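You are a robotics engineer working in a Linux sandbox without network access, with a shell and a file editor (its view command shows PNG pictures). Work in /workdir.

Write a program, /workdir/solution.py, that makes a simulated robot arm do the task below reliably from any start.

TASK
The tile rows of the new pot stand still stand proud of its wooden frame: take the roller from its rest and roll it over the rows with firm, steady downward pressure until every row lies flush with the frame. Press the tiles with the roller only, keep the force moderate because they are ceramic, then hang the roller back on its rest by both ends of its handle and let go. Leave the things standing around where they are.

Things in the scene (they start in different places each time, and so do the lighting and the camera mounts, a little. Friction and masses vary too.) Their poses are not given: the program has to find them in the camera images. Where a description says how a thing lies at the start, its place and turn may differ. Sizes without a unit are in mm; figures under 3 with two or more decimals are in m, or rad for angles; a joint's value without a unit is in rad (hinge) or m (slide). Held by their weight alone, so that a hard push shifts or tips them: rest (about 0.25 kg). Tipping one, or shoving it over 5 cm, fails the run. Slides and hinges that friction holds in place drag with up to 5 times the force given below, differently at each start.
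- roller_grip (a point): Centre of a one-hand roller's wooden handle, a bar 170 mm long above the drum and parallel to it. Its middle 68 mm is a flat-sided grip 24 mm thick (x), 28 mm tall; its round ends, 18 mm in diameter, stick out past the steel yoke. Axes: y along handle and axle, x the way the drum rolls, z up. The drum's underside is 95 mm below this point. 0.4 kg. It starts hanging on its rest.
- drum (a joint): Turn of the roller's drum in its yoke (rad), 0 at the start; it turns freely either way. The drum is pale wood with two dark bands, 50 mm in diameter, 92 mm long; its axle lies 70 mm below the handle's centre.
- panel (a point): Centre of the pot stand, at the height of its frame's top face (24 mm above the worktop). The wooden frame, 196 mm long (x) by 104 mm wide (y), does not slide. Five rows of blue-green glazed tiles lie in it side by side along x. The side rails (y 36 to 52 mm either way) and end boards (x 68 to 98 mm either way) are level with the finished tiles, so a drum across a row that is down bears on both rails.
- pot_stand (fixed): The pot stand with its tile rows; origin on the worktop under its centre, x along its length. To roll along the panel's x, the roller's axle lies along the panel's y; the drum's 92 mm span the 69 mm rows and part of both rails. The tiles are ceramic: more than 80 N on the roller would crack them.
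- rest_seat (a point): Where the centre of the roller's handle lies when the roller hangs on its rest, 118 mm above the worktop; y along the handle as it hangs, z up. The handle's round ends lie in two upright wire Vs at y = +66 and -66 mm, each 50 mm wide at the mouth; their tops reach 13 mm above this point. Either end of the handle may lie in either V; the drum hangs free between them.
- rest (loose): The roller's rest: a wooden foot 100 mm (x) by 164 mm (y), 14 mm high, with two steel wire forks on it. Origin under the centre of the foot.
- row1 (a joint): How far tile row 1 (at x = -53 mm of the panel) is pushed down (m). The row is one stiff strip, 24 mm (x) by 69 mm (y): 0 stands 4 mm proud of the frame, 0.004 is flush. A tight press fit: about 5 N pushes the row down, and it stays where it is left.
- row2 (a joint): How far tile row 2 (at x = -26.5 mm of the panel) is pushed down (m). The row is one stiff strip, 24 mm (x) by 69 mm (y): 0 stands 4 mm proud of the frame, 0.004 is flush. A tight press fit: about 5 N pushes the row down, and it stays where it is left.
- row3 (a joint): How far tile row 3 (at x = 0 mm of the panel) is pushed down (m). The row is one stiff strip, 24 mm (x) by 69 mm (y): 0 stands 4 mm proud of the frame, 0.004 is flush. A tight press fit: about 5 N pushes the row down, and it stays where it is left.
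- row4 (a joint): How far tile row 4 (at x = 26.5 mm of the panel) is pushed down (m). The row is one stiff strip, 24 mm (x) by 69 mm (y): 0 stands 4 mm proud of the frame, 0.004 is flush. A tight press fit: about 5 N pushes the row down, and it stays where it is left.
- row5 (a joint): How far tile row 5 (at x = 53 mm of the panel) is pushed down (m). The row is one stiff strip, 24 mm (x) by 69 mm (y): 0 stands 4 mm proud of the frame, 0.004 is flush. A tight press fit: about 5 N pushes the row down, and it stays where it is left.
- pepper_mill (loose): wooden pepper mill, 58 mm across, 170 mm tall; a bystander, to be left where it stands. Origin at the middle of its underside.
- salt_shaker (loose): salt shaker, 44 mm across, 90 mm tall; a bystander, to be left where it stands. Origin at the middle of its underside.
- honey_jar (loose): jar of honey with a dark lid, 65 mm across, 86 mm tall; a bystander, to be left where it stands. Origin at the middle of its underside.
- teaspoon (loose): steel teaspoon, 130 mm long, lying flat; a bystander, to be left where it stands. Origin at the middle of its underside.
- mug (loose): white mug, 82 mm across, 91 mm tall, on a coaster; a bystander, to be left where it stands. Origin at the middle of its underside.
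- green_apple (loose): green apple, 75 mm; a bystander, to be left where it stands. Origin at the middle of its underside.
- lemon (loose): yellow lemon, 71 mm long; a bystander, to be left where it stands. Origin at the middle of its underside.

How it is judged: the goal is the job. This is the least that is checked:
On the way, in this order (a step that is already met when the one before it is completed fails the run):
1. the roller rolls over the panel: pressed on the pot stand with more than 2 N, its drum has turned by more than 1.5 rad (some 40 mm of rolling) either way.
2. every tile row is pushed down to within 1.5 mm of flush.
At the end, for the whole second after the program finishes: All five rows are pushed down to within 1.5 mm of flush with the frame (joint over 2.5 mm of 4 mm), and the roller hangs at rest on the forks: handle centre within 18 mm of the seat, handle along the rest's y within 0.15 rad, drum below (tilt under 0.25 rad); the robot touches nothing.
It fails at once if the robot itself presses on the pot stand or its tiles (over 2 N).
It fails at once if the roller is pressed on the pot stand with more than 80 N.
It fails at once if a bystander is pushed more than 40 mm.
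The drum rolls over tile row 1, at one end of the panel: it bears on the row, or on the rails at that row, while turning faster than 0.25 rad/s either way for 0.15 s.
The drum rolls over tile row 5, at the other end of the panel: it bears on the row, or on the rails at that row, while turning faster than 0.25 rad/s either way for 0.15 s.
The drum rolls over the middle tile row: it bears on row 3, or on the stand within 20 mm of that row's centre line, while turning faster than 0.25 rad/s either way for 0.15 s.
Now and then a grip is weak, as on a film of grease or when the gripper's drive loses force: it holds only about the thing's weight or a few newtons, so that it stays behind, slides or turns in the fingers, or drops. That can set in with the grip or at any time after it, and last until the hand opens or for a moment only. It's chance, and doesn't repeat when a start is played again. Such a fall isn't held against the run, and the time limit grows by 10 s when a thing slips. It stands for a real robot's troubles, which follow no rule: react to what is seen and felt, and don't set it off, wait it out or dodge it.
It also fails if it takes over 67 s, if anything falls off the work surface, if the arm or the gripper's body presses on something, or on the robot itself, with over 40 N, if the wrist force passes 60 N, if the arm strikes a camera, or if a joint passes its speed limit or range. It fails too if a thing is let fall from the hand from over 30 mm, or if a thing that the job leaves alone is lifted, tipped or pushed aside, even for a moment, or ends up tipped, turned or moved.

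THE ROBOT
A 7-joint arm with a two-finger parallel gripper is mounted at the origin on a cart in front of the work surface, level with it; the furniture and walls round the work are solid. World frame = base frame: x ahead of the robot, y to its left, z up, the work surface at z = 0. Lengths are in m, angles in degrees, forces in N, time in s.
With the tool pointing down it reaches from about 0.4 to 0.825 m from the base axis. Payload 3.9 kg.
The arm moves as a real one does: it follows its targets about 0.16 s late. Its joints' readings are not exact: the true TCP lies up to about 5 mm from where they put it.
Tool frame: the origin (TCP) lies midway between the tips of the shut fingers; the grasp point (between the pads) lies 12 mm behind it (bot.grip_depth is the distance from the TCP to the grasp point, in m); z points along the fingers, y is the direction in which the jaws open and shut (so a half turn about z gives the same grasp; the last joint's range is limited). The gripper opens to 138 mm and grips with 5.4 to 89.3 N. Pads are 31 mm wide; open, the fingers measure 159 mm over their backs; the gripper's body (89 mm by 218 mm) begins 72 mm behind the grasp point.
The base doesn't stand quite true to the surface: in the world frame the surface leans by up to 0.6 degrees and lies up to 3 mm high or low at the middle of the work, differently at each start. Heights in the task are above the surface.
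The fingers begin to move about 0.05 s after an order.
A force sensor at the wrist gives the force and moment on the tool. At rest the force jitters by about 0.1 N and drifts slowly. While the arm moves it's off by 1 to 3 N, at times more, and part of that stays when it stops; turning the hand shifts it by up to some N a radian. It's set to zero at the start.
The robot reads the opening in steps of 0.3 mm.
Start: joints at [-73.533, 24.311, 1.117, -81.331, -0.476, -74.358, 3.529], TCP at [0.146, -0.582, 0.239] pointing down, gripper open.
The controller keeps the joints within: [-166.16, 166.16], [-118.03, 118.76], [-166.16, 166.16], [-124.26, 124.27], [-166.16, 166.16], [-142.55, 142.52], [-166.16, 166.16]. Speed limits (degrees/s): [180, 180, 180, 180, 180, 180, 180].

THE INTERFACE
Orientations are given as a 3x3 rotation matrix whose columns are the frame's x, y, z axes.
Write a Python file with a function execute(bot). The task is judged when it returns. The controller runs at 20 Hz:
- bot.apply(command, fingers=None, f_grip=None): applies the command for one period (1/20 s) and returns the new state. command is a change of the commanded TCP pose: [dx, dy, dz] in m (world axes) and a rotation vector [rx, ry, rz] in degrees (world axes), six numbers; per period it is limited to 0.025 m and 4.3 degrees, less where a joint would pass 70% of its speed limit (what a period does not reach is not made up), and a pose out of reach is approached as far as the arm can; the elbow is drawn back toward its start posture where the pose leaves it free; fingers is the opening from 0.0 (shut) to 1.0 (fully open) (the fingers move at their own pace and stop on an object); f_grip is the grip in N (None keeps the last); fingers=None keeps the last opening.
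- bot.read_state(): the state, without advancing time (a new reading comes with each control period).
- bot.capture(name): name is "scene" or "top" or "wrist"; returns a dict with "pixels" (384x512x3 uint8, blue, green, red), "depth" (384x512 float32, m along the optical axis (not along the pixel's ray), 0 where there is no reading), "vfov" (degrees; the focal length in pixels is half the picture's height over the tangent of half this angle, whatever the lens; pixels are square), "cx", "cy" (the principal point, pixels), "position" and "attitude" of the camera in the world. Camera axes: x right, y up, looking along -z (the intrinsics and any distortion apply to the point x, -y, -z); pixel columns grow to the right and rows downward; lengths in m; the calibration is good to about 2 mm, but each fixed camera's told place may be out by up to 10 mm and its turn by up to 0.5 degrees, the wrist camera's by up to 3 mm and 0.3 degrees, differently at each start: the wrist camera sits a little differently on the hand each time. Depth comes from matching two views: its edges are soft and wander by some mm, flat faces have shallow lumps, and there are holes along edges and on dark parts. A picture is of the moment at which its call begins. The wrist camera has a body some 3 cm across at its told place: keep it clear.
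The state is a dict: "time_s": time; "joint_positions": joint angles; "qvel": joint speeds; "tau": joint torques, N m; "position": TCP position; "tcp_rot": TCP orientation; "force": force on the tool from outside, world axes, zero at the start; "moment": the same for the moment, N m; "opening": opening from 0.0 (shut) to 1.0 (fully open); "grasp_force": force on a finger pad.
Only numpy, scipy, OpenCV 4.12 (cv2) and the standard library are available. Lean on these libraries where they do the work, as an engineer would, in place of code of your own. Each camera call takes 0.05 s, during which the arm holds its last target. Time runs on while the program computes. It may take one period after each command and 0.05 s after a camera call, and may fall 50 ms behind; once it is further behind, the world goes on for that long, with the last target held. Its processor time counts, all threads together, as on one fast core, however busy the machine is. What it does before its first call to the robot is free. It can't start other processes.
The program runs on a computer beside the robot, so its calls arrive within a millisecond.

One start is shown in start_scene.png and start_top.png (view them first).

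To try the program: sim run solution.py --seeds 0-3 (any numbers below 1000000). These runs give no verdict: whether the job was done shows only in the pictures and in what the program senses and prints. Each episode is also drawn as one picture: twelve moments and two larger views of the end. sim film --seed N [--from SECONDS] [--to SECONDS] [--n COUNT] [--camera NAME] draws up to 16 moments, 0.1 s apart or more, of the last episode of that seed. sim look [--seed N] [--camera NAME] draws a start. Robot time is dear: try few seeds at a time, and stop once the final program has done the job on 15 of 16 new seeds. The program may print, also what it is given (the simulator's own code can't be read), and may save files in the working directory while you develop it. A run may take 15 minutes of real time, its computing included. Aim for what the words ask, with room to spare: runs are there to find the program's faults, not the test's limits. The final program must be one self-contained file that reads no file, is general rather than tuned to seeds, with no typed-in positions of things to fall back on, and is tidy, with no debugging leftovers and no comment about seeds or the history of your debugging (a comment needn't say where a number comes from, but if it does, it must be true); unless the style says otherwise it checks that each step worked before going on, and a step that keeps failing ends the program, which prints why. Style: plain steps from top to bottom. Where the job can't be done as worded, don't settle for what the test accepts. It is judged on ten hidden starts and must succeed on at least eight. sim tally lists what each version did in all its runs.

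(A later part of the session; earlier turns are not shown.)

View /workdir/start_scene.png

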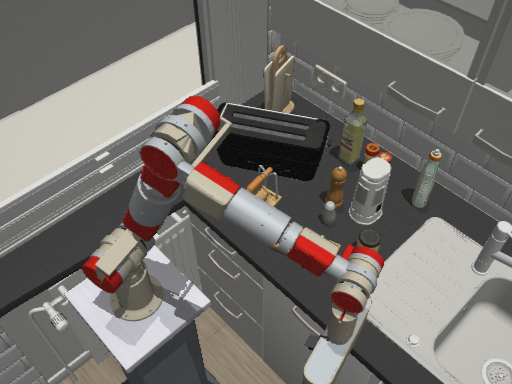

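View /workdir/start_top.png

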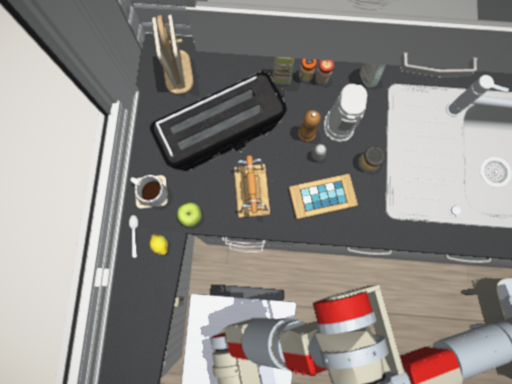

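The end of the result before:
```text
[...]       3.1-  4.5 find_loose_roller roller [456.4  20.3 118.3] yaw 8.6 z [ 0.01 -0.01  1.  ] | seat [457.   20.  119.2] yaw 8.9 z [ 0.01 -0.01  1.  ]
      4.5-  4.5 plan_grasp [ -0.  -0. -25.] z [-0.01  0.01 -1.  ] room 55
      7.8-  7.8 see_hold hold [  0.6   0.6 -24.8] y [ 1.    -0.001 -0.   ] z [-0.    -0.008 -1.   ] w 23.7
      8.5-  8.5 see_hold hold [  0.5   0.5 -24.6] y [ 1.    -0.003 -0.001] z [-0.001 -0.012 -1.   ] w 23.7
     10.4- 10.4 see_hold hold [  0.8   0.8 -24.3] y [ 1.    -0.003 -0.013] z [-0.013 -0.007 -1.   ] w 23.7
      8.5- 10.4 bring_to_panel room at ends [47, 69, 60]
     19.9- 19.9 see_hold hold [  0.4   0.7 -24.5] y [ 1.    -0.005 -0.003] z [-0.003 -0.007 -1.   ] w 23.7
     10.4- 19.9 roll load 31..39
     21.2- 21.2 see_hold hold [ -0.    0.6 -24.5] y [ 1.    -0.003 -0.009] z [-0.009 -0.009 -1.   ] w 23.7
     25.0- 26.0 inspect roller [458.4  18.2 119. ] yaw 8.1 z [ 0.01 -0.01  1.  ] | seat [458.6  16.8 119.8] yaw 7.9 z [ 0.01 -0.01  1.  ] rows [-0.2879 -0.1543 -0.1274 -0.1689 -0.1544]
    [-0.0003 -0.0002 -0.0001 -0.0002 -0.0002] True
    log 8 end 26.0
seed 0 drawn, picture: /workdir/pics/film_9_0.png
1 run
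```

View /workdir/pics/film_9_0.png

```bash
cd /workdir; cat > show.py <<'E'
import pickle,sys,numpy as np,cv2
np.set_printoptions(precision=1,suppress=True,linewidth=200)
o=pickle.load(open(f'd/r_{sys.argv[1]}.pkl','rb'));a,b,n=float(sys.argv[2]),float(sys.argv[3]),int(sys.argv[4])
L=[l for l in o['log'] if a<=l[2]['time_s']<=b]
off=L[0][2]['position']-L[0][0]
for c,k,s,w in L[::n]: print(f"{s['time_s']:.2f} {w[:8]:8}",(c+off)*1000,s['position']*1000,'F',s['force'],'M',s['moment']*100,f"w {s['opening']*138:.1f} g {s['grasp_force']:.0f}",k or '')
ims=[c['pixels'].copy() for n,s,c in o['shots']]
for im,(n,s,c) in zip(ims,o['shots']): cv2.putText(im,f"{s['time_s']:.1f}",(5,370),0,1,(0,255,255),2)
ims=[i for i,(n,s,c) in zip(ims,o['shots']) if len(sys.argv)<6 or a<=s['time_s']<=b][:12]
while len(ims)%3 or not ims: ims.append(np.zeros((384,512,3),np.uint8))
cv2.imwrite('m.png',np.vstack([np.hstack(ims[i:i+3]) for i in range(0,len(ims),3)]))
E
python3 show.py 8 5.5 25 3
```

View /workdir/m.png

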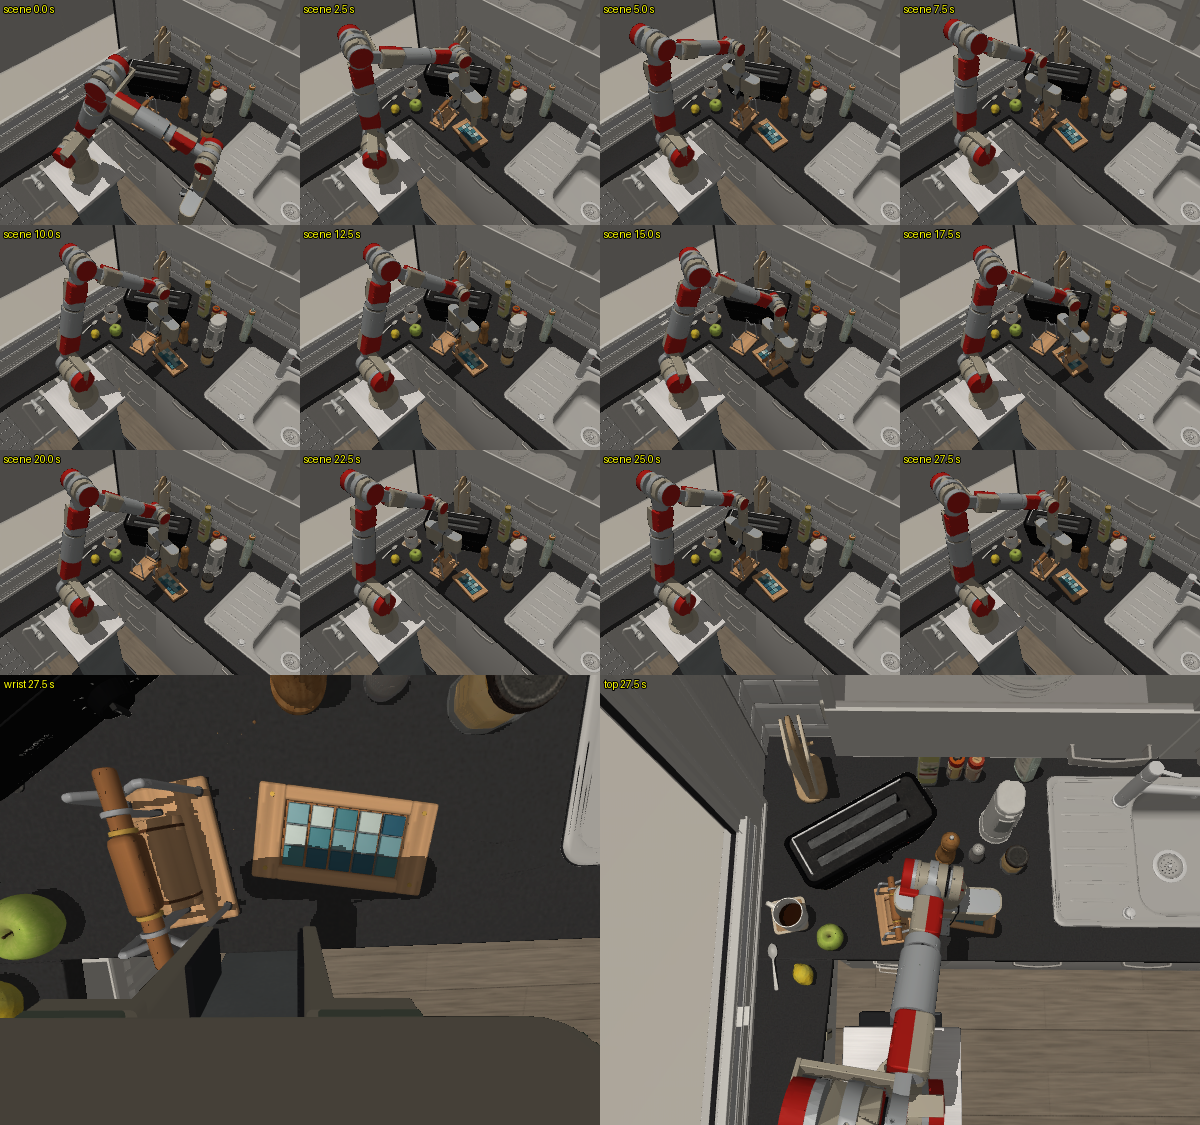

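```text
5.53 pick_up  [455.6  19.1 146.6] [455.6  19.1 146.6] F [-4.2 -3.2 -1.5] M [-10.7  10.8   3.7] w 46.1 g 0 
5.67 pick_up  [455.6  19.1 146.6] [454.3  19.5 145.8] F [-4.2 -2.9 -1.6] M [-10.2  11.5   4.7] w 46.1 g 0 
5.83 pick_up  [455.6  19.2 143.9] [455.4  19.8 146.2] F [-4.  -2.9 -1.7] M [-9.3  7.8  4.7] w 46.1 g 0 
5.97 pick_up  [455.7  19.4 136.9] [456.8  20.1 144. ] F [-4.4 -3.1 -1.3] M [-10.3  12.8   5. ] w 46.1 g 0 
6.12 pick_up  [455.8  19.6 127.1] [461.1  20.7 139.5] F [-3.5 -2.6 -1.1] M [-10.5   2.1   5.1] w 46.1 g 0 
6.28 pick_up  [455.9  19.9 116.3] [459.4  20.8 129. ] F [-4.8 -2.9 -1.7] M [-10.5  12.1   3.8] w 46.1 g 0 
6.42 pick_up  [456.   20.2 106.1] [458.1  20.9 117.6] F [-4.9 -3.  -2. ] M [-9.2 12.9  4.7] w 46.1 g 0 
6.58 pick_up  [456.1  20.5  97.9] [457.4  21.1 107.2] F [-4.8 -3.  -1.8] M [-9.9 12.1  4.3] w 46.1 g 0 
6.72 pick_up  [456.1  20.6  93.6] [457.2  21.3  99.2] F [-4.1 -2.8 -1.7] M [-10.6  12.7   4.1] w 46.1 g 0 
6.88 pick_up  [456.1  20.6  93.3] [457.   21.4  95. ] F [-4.5 -2.8 -1.8] M [-9.8 13.5  4.7] w 46.1 g 0 
7.03 pick_up  [456.1  20.6  93.3] [457.   21.4  94. ] F [-4.4 -2.8 -1.8] M [-8.9 12.9  4.9] w 46.1 g 0 
7.17 pick_up  [456.1  20.6  93.3] [456.3  21.3  93.5] F [-4.6 -2.6 -1.7] M [-9.  11.6  4.4] w 40.0 g 0 
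7.33 pick_up  [456.1  20.6  93.3] [456.1  21.   93.4] F [-3.3 -2.9 -0.3] M [-13.8  -6.7   2.8] w 24.0 g 25 
7.47 pick_up  [456.1  20.6  93.3] [455.9  21.   93.3] F [-2.3 -3.1  1.1] M [-14.6 -25.1   2.4] w 23.7 g 80 {'f_grip': 80.0}
7.62 pick_up  [456.1  20.6  93.3] [455.8  20.9  93.3] F [-2.4 -3.3  2.2] M [-20.  -25.5   2.7] w 23.7 g 80 
7.78 pick_up  [456.1  20.6  93.3] [455.8  20.9  93.3] F [-4.  -3.4  2.6] M [-19.5   4.7   3.9] w 23.7 g 80 
8.03 test_lif [456.1  20.6  97.1] [455.8  20.9  93.4] F [-4.2 -3.5 -1.6] M [-21.8   6.8   5.2] w 23.7 g 80 
8.18 test_lif [456.1  20.6 103.4] [454.6  21.2  94.5] F [-4.8 -2.6 -5.8] M [-11.1  15.3   4.2] w 23.7 g 80 
8.32 test_lif [456.1  20.6 105.3] [455.5  21.5 100. ] F [-4.3 -3.6 -5. ] M [-13.2   7.9   3.9] w 23.7 g 80 
8.47 test_lif [456.1  20.6 105.3] [456.3  21.9 103.8] F [-4.6 -3.  -5.4] M [-12.3  11.1   4.6] w 23.7 g 80 
8.68 carry    [456.1  20.6 107.9] [456.7  22.2 105.4] F [-4.3 -3.1 -6.1] M [-13.1  10.1   4.4] w 23.7 g 80 
8.82 carry    [456.2  20.9 120.6] [456.5  21.8 109.4] F [-4.5 -2.7 -7.1] M [-12.2  11.8   3.6] w 23.7 g 80 
8.97 carry    [457.9  10.7 130.5] [457.   22.5 121.7] F [-4.8 -2.6 -5. ] M [-2.  14.9  3. ] w 23.7 g 80 
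9.12 carry    [461.8 -14.6 130.2] [460.   11.2 130.1] F [-3.9 -1.9 -5.3] M [-1.8  8.   4.3] w 23.7 g 80 
9.28 carry    [466.1 -42.2 129.8] [462.4 -13.2 134. ] F [-4.5 -2.5 -4.7] M [-9.6 15.5  5.8] w 23.7 g 80 
9.43 carry    [471.2 -62.  123.8] [466.9 -39.9 133.7] F [-4.4 -2.9 -3.9] M [-17.5  12.6   9.2] w 23.7 g 80 
9.57 carry    [475.9 -77.6 117.1] [471.5 -63.1 126.5] F [-3.9 -2.7 -5.9] M [-14.6  11.6   4. ] w 23.7 g 80 
9.72 carry    [479.4 -89.3 112.1] [476.  -79.8 119.6] F [-4.  -1.9 -6.4] M [-8.4  7.4  3.7] w 23.7 g 80 
9.88 carry    [481.2 -95.4 109.5] [479.3 -91.5 114.5] F [-4.2 -2.5 -5.6] M [-21.7  11.9   3.9] w 23.7 g 80 
10.03 bring_to [481.3 -95.8 109.3] [481.3 -95.8 111.3] F [-4.  -1.8 -6.4] M [-16.4  10.4   3.8] w 23.7 g 80 
10.18 bring_to [481.3 -95.8 109.3] [482.  -95.7 110.3] F [-3.7 -1.5 -5.6] M [-10.3   9.4   2.9] w 23.7 g 80 
10.32 bring_to [481.3 -95.8 109.3] [482.2 -95.3 110.2] F [-3.8 -1.6 -5.4] M [-9.6 10.2  2.9] w 23.7 g 80 
10.59 roll     [481.  -96.  108.1] [482.8 -93.6 110. ] F [-3.7 -1.6 -5.4] M [-10.8  10.6   3.9] w 23.7 g 80 
10.74 roll     [480.  -96.3 105. ] [482.8 -92.8 108.5] F [-3.9 -1.9 -5.2] M [-11.6  13.    3.5] w 23.7 g 80 
10.89 roll     [479.9 -96.4 104.6] [481.8 -94.5 105.8] F [-3.8 -2.  -5.5] M [-11.6   9.7   4.1] w 23.7 g 80 
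11.04 roll     [479.9 -96.5 103.2] [481.2 -95.3 105.1] F [-3.9 -1.7 -5.5] M [-10.5   9.4   3.2] w 23.7 g 80 
11.19 roll     [479.9 -96.4 101.1] [481.1 -95.6 104.2] F [-4.4 -1.5 -5.6] M [-9.7 13.3  2.9] w 23.7 g 80 
11.34 roll     [479.9 -96.4  99. ] [482.9 -96.  103. ] F [-4.1 -1.6 -5.9] M [-9.1  9.   3.5] w 23.7 g 80 
11.49 roll     [479.9 -96.4  96.9] [484.5 -96.2 101.5] F [-3.1 -1.8 -5.8] M [-12.4  -4.2   3.1] w 23.7 g 80 
11.64 roll     [479.9 -96.4  94.8] [482.3 -95.8  98.3] F [-4.2 -1.8 -5.2] M [-8.8 11.3  3.5] w 23.7 g 80 
11.79 roll     [479.9 -96.3  92.7] [481.8 -95.4  96.1] F [-3.9 -0.6 -2.2] M [23.2  8.   3.3] w 23.7 g 80 
11.94 roll     [479.9 -96.3  90.7] [482.  -93.6  95. ] F [-3.   3.1  5. ] M [118.4 -14.6   4.3] w 23.7 g 80 
12.09 roll     [479.9 -96.3  89.2] [481.9 -92.8  94.1] F [-4.7  4.3 14.4] M [155.3   5.1   5.3] w 23.7 g 80 
12.24 roll     [479.9 -96.3  88.5] [481.8 -92.8  93.9] F [-6.7  4.6 21.3] M [168.4  42.3   6.2] w 23.7 g 80 
12.39 roll     [479.9 -96.3  88.1] [481.8 -92.9  93.9] F [-7.7  4.7 25.2] M [172.9  63.4   7.8] w 23.7 g 80 
12.54 roll     [479.4 -98.7  88. ] [481.8 -92.9  93.8] F [-8.3  5.1 27.3] M [180.5  74.5  10. ] w 23.7 g 80 
12.69 roll     [ 478.7 -103.    87.9] [481.5 -95.3  93.8] F [-8.3  4.7 27. ] M [165.7  70.2   5.7] w 23.7 g 80 
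12.84 roll     [ 477.8 -108.    87.8] [ 480.4 -102.1   93.7] F [-8.8  0.3 25.9] M [46.9 78.4  3.3] w 23.7 g 80 
12.99 roll     [ 476.8 -113.8   87.7] [ 479.4 -108.2   93.7] F [-8.2 -0.8 28.1] M [30.7 79.1  4.4] w 23.7 g 80 
13.14 roll     [ 475.6 -120.3   87.7] [ 478.3 -114.    93.6] F [-7.5 -0.7 30. ] M [30.6 68.3  4.6] w 23.7 g 80 
13.29 roll     [ 474.4 -127.4   87.8] [ 477.5 -118.7   93.6] F [-6.4  4.4 32.5] M [148.7  38.4   0.7] w 23.7 g 80 
13.44 roll     [ 473.  -135.    88.1] [ 476.1 -126.5   93.5] F [-5.7  0.6 33.2] M [49.1 19.9  2.6] w 23.7 g 80 
13.59 roll     [ 471.6 -143.    88.4] [ 474.7 -134.7   93.4] F [-5.4 -0.6 31. ] M [31.3 30.4  3.5] w 23.7 g 80 
13.74 roll     [ 470.2 -151.4   88.5] [ 473.4 -142.6   93.4] F [-6.1  0.2 32.3] M [44.2 44.8  3. ] w 23.7 g 80 
13.89 roll     [ 468.6 -160.    88.8] [ 472.5 -147.7   93.4] F [-5.1  4.9 30.8] M [168.6  11.9   2.1] w 23.7 g 80 
14.04 roll     [ 467.1 -168.6   88.9] [ 470.7 -158.4   93.3] F [-5.5 -0.4 28.4] M [24.7 26.1  3.4] w 23.7 g 80 
14.19 roll     [ 465.6 -177.3   88.8] [ 469.  -168.1   93.3] F [-5.  -1.1 27.2] M [17.8 14.4  2.2] w 23.7 g 80 
14.34 roll     [ 464.1 -185.8   88.8] [ 468.  -173.8   93.3] F [-4.2  4.  28.5] M [139.8  -5.6   0.9] w 23.7 g 80 
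14.49 roll     [ 462.6 -194.1   88.7] [ 466.2 -184.3   93.2] F [-4.7 -0.5 27.1] M [23.3 11.9  3.5] w 23.7 g 80 
14.64 roll     [ 461.2 -202.    88.6] [ 464.7 -193.4   93.2] F [-4.4 -1.4 26.3] M [15.8  5.   3. ] w 23.7 g 80 
14.79 roll     [ 459.9 -209.4   88.5] [ 463.7 -199.1   93.1] F [-3.4  3.5 28.1] M [130.  -18.4   1.4] w 23.7 g 80 
14.94 roll     [ 458.7 -216.3   88.4] [ 462.1 -208.5   93. ] F [-4.2 -0.8 26.4] M [27.1 -2.2  3.6] w 23.7 g 80 
15.09 roll     [ 457.6 -222.5   88.3] [ 460.7 -216.7   93. ] F [-4.2 -1.  26.2] M [11.7 -2.8  4.6] w 23.7 g 80 
15.24 roll     [ 456.6 -228.1   88.1] [ 459.4 -224.1   92.9] F [-3.4 -1.  25.7] M [10. -3.  2.] w 23.7 g 80 
15.39 roll     [ 455.8 -232.9   87.9] [ 458.1 -231.7   92.8] F [-3.9 -2.4 25.4] M [-5.   7.   2.7] w 23.7 g 80 
15.54 roll     [ 455.1 -236.9   87.8] [ 457.5 -235.2   92.9] F [-3.7 -0.9 27. ] M [22.6 -3.5 13.4] w 23.7 g 80 
15.69 roll     [ 455.1 -236.9   87.7] [ 456.5 -241.2   92.9] F [-3.7 -2.2 26.1] M [-5.7  4.8  3.1] w 23.7 g 80 
15.84 roll     [ 455.8 -232.9   87.7] [ 456.1 -243.5   92.8] F [-3.8 -1.6 26.3] M [-4.2  8.3 11.5] w 23.7 g 80 
15.99 roll     [ 456.6 -228.1   87.7] [ 456.3 -242.8   92.8] F [-4.7 -2.1 27.2] M [-19.6  16.8  23.4] w 23.7 g 80 
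16.14 roll     [ 457.6 -222.5   87.8] [ 456.6 -241.    92.8] F [-4.5 -2.3 26.8] M [-22.6  11.1  21.6] w 23.7 g 80 
16.29 roll     [ 458.7 -216.3   87.9] [ 457.2 -237.9   92.9] F [-4.4 -2.7 28.1] M [-25.   12.   20.9] w 23.7 g 80 
16.44 roll     [ 459.9 -209.4   88.1] [ 458.1 -232.5   92.8] F [-4.6 -2.5 27.3] M [-10.8   8.5  22.5] w 23.7 g 80 
16.59 roll     [ 461.2 -201.9   88.2] [ 459.4 -226.    92.9] F [-4.5 -2.7 27. ] M [-26.7  14.6  20.3] w 23.7 g 80 
16.74 roll     [ 462.6 -194.    88.3] [ 460.7 -218.5   92.9] F [-4.5 -2.3 27.3] M [-24.   19.   19.8] w 23.7 g 80 
16.89 roll     [ 464.1 -185.8   88.4] [ 462.2 -210.5   93. ] F [-4.  -2.8 27.3] M [-25.3  16.3  20.4] w 23.7 g 80 
17.04 roll     [ 465.6 -177.3   88.5] [ 463.7 -202.4   93.1] F [-4.6 -2.8 27.4] M [-25.3  15.7  19.2] w 23.7 g 80 
17.19 roll     [ 467.1 -168.6   88.6] [ 465.2 -194.3   93.1] F [-4.5 -2.7 26.7] M [-27.3  15.9  21. ] w 23.7 g 80 
17.34 roll     [ 468.6 -160.    88.6] [ 466.8 -185.4   93.1] F [-4.6 -2.6 26.3] M [-26.   14.1  19.7] w 23.7 g 80 
17.49 roll     [ 470.2 -151.4   88.7] [ 468.4 -176.9   93.2] F [-4.6 -2.6 26.1] M [-28.2  13.1  19. ] w 23.7 g 80 
17.64 roll     [ 471.6 -143.    88.7] [ 470.  -168.4   93.3] F [-4.4 -2.2 26.3] M [-26.1  14.4  18.6] w 23.7 g 80 
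17.79 roll     [ 473.  -135.    88.8] [ 471.5 -159.9   93.3] F [-4.8 -2.4 26.9] M [-23.1  11.4  17.8] w 23.7 g 80 
17.94 roll     [ 474.4 -127.4   88.8] [ 473.  -151.9   93.3] F [-4.7 -2.4 27. ] M [-30.7  11.9  16.4] w 23.7 g 80 
18.09 roll     [ 475.6 -120.3   88.9] [ 474.4 -144.4   93.4] F [-5.  -2.4 27. ] M [-24.5   9.6  15.8] w 23.7 g 80 
18.24 roll     [ 476.8 -113.9   88.9] [ 475.8 -137.2   93.4] F [-5.3 -2.8 26.2] M [-24.2   9.8  15.5] w 23.7 g 80 
18.39 roll     [ 477.8 -108.1   89. ] [ 477.  -130.6   93.5] F [-4.8 -2.3 27.1] M [-22.8  11.2  16. ] w 23.7 g 80 
18.54 roll     [ 478.7 -103.    89. ] [ 478.1 -124.9   93.5] F [-5.2 -2.5 27.3] M [-25.4  14.9  15.8] w 23.7 g 80 
18.69 roll     [479.4 -98.7  89.1] [ 479.1 -119.7   93.6] F [-5.4 -2.  26.9] M [-19.4  18.3  14. ] w 23.7 g 80 
18.84 roll     [479.9 -96.3  89.1] [ 479.9 -115.3   93.6] F [-5.5 -1.8 26.9] M [-16.7  20.1  12.9] w 23.7 g 80 
18.99 roll     [479.9 -96.3  89.4] [ 480.4 -112.4   93.6] F [-5.3 -2.2 27.1] M [-13.7  21.7   7.4] w 23.7 g 80 
19.14 roll     [479.9 -96.3  93. ] [ 480.6 -111.6   93.6] F [-4.8 -2.3 23.2] M [-17.1   8.    5.1] w 23.7 g 80 
19.29 roll     [479.9 -96.3  98.9] [ 480.9 -109.9   93.8] F [-4.7 -2.9 11.3] M [-24.7   4.8   2.8] w 23.7 g 80 
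19.44 roll     [479.9 -96.3 104.8] [ 479.  -100.4   94.4] F [-3.  -4.5 -3.4] M [-64.5 -18.7  -4.8] w 23.7 g 80 
19.59 roll     [479.9 -96.4 108.4] [472.6 -94.2  99.1] F [-5.4 -1.  -6.5] M [-4.  24.5  1.8] w 23.7 g 80 
19.74 roll     [479.9 -96.4 108.6] [480.7 -96.2 105.9] F [-2.7 -2.2 -4.7] M [-12.3 -12.5   2.6] w 23.7 g 80 
19.89 roll     [479.9 -96.4 108.6] [480.2 -94.5 107.8] F [-4.3 -1.6 -5.7] M [-6.5  9.5  2.7] w 23.7 g 80 
20.21 carry    [478.9 -92.8 110.1] [480.9 -94.2 109.1] F [-3.8 -1.6 -5.8] M [-9.8  8.1  3.3] w 23.7 g 80 
20.36 carry    [474.7 -78.5 116.2] [481.3 -93.5 112.8] F [-4.7 -2.  -6.5] M [-9.4 13.5  2.6] w 23.7 g 80 
20.51 carry    [469.7 -61.1 123.6] [478.7 -86.3 120.2] F [-5.  -3.9 -5.9] M [-29.6  16.3   2.5] w 23.7 g 80 
20.66 carry    [466.4 -49.7 128.4] [474.7 -63.9 127. ] F [-4.1 -2.9 -6. ] M [-9.3 12.9  4. ] w 23.7 g 80 
20.81 hang_up  [466.2 -48.8 128.8] [471.7 -52.  131.4] F [-4.9 -3.2 -4.9] M [-16.1  13.6   4.5] w 23.7 g 80 
20.96 hang_up  [466.2 -48.8 128.8] [468.8 -49.  130.6] F [-4.4 -3.  -5.7] M [-12.9  13.2   3.9] w 23.7 g 80 
21.11 hang_up  [466.2 -48.8 128.8] [468.1 -47.4 130. ] F [-4.2 -3.  -5.5] M [-11.2  12.4   4. ] w 23.7 g 80 
21.41 hang_up  [465.8 -46.3 128.8] [468.  -47.9 130. ] F [-4.6 -2.6 -5.3] M [-12.7  11.6   4.1] w 23.7 g 80 
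21.56 hang_up  [463.9 -35.1 129. ] [467.1 -46.3 129.4] F [-4.3 -2.9 -5.8] M [-15.3   7.9   4.6] w 23.7 g 80 
21.71 hang_up  [461.  -18.2 129.3] [463.9 -39.6 128.9] F [-5.  -4.9 -5.8] M [-37.   15.6   4.5] w 23.7 g 80 
21.86 hang_up  [457.9   0.7 129.6] [461.8 -18.9 129.5] F [-3.7 -4.  -5. ] M [-24.4   9.    4.8] w 23.7 g 80 
22.01 hang_up  [455.   17.5 129.7] [458.7   4.3 130. ] F [-4.4 -1.5 -5.3] M [-5.9 11.3  5.9] w 23.7 g 80 
22.16 hang_up  [455.   17.5 118.3] [456.2  17.4 128.3] F [-4.6 -1.2 -6.6] M [ 5.4 10.2  3.8] w 23.7 g 80 
22.31 hang_up  [455.   17.5 115.8] [456.4  20.1 122.4] F [-4.2 -2.2 -6.4] M [-5.9 10.   3.8] w 23.7 g 80 
22.46 hang_up  [455.   17.5 115.8] [456.3  19.8 118.5] F [-4.4 -2.4 -5.8] M [-10.9  11.    4. ] w 23.7 g 80 
22.61 hang_up  [455.   17.5 115.8] [456.1  18.7 117.1] F [-4.7 -2.8 -5.5] M [-12.7   9.8   4.3] w 23.7 g 80 
22.76 hang_up  [455.   17.5 114.7] [455.7  18.3 116.3] F [-4.6 -2.7 -5.5] M [-12.    9.7   5.3] w 23.7 g 80 
22.91 hang_up  [455.   17.5 111.9] [456.1  18.3 115.1] F [-4.5 -2.5 -5.3] M [-11.3  10.    4.4] w 23.7 g 80 
23.06 hang_up  [455.   17.5 107.9] [456.3  18.4 112.4] F [-4.8 -3.1 -5.2] M [-12.4  11.2   4.6] w 23.7 g 80 
23.21 hang_up  [455.   17.5 103.3] [456.1  18.3 108.4] F [-4.6 -2.5 -5.4] M [-10.7   9.1   3.6] w 23.7 g 80 
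23.36 hang_up  [455.   17.5  98.7] [456.   18.3 103.8] F [-4.3 -2.6 -5.5] M [-11.2   9.8   5.4] w 23.7 g 80 
23.51 hang_up  [455.   17.5  94.7] [456.   18.3  99.4] F [-4.4 -2.3 -5.6] M [-11.5   9.9   4. ] w 23.7 g 80 
23.66 hang_up  [455.   17.5  91.9] [456.2  18.7  95.6] F [-4.5 -2.4 -4.9] M [1.5 5.9 7.3] w 23.7 g 80 
23.81 hang_up  [455.   17.5  90.8] [456.5  18.6  93.4] F [-5.4 -1.9  1.1] M [12.8  7.5  5.4] w 23.7 g 80 
23.96 let_go   [454.7  16.6  92.3] [456.6  18.   92.7] F [-4.1 -2.1 -2.3] M [-4.7 12.1  3.2] w 26.5 g 0 {'fingers': np.float64(0.23647332461113532)}
24.11 let_go   [454.7  16.6  92.3] [456.2  16.9  92.6] F [-4.2 -2.6 -1.9] M [-10.6  10.9   3.4] w 38.9 g 0 {'fingers': np.float64(0.3333333333333333)}
24.26 let_go   [454.7  16.6  92.3] [456.   17.4  92.7] F [-4.1 -2.9 -1.8] M [-10.9  10.5   4.1] w 45.8 g 0 
24.41 let_go   [454.7  16.6  93.4] [455.4  17.5  92.4] F [-4.3 -2.9 -1.5] M [-11.   10.4   4.7] w 46.1 g 0 
24.56 let_go   [455.   16.4 107.8] [452.4  17.1  92.6] F [-3.9 -2.6 -1.4] M [-9.   4.6  4. ] w 46.1 g 0 
24.71 let_go   [455.4  16.  129.7] [449.   16.8 104.7] F [-5.4 -3.1 -2.7] M [-11.6  11.4   5.6] w 46.1 g 0 
24.86 let_go   [455.7  15.7 147.8] [454.2  17.5 126.1] F [-4.1 -2.5 -1.4] M [-9.6 11.   4.3] w 46.1 g 0
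```

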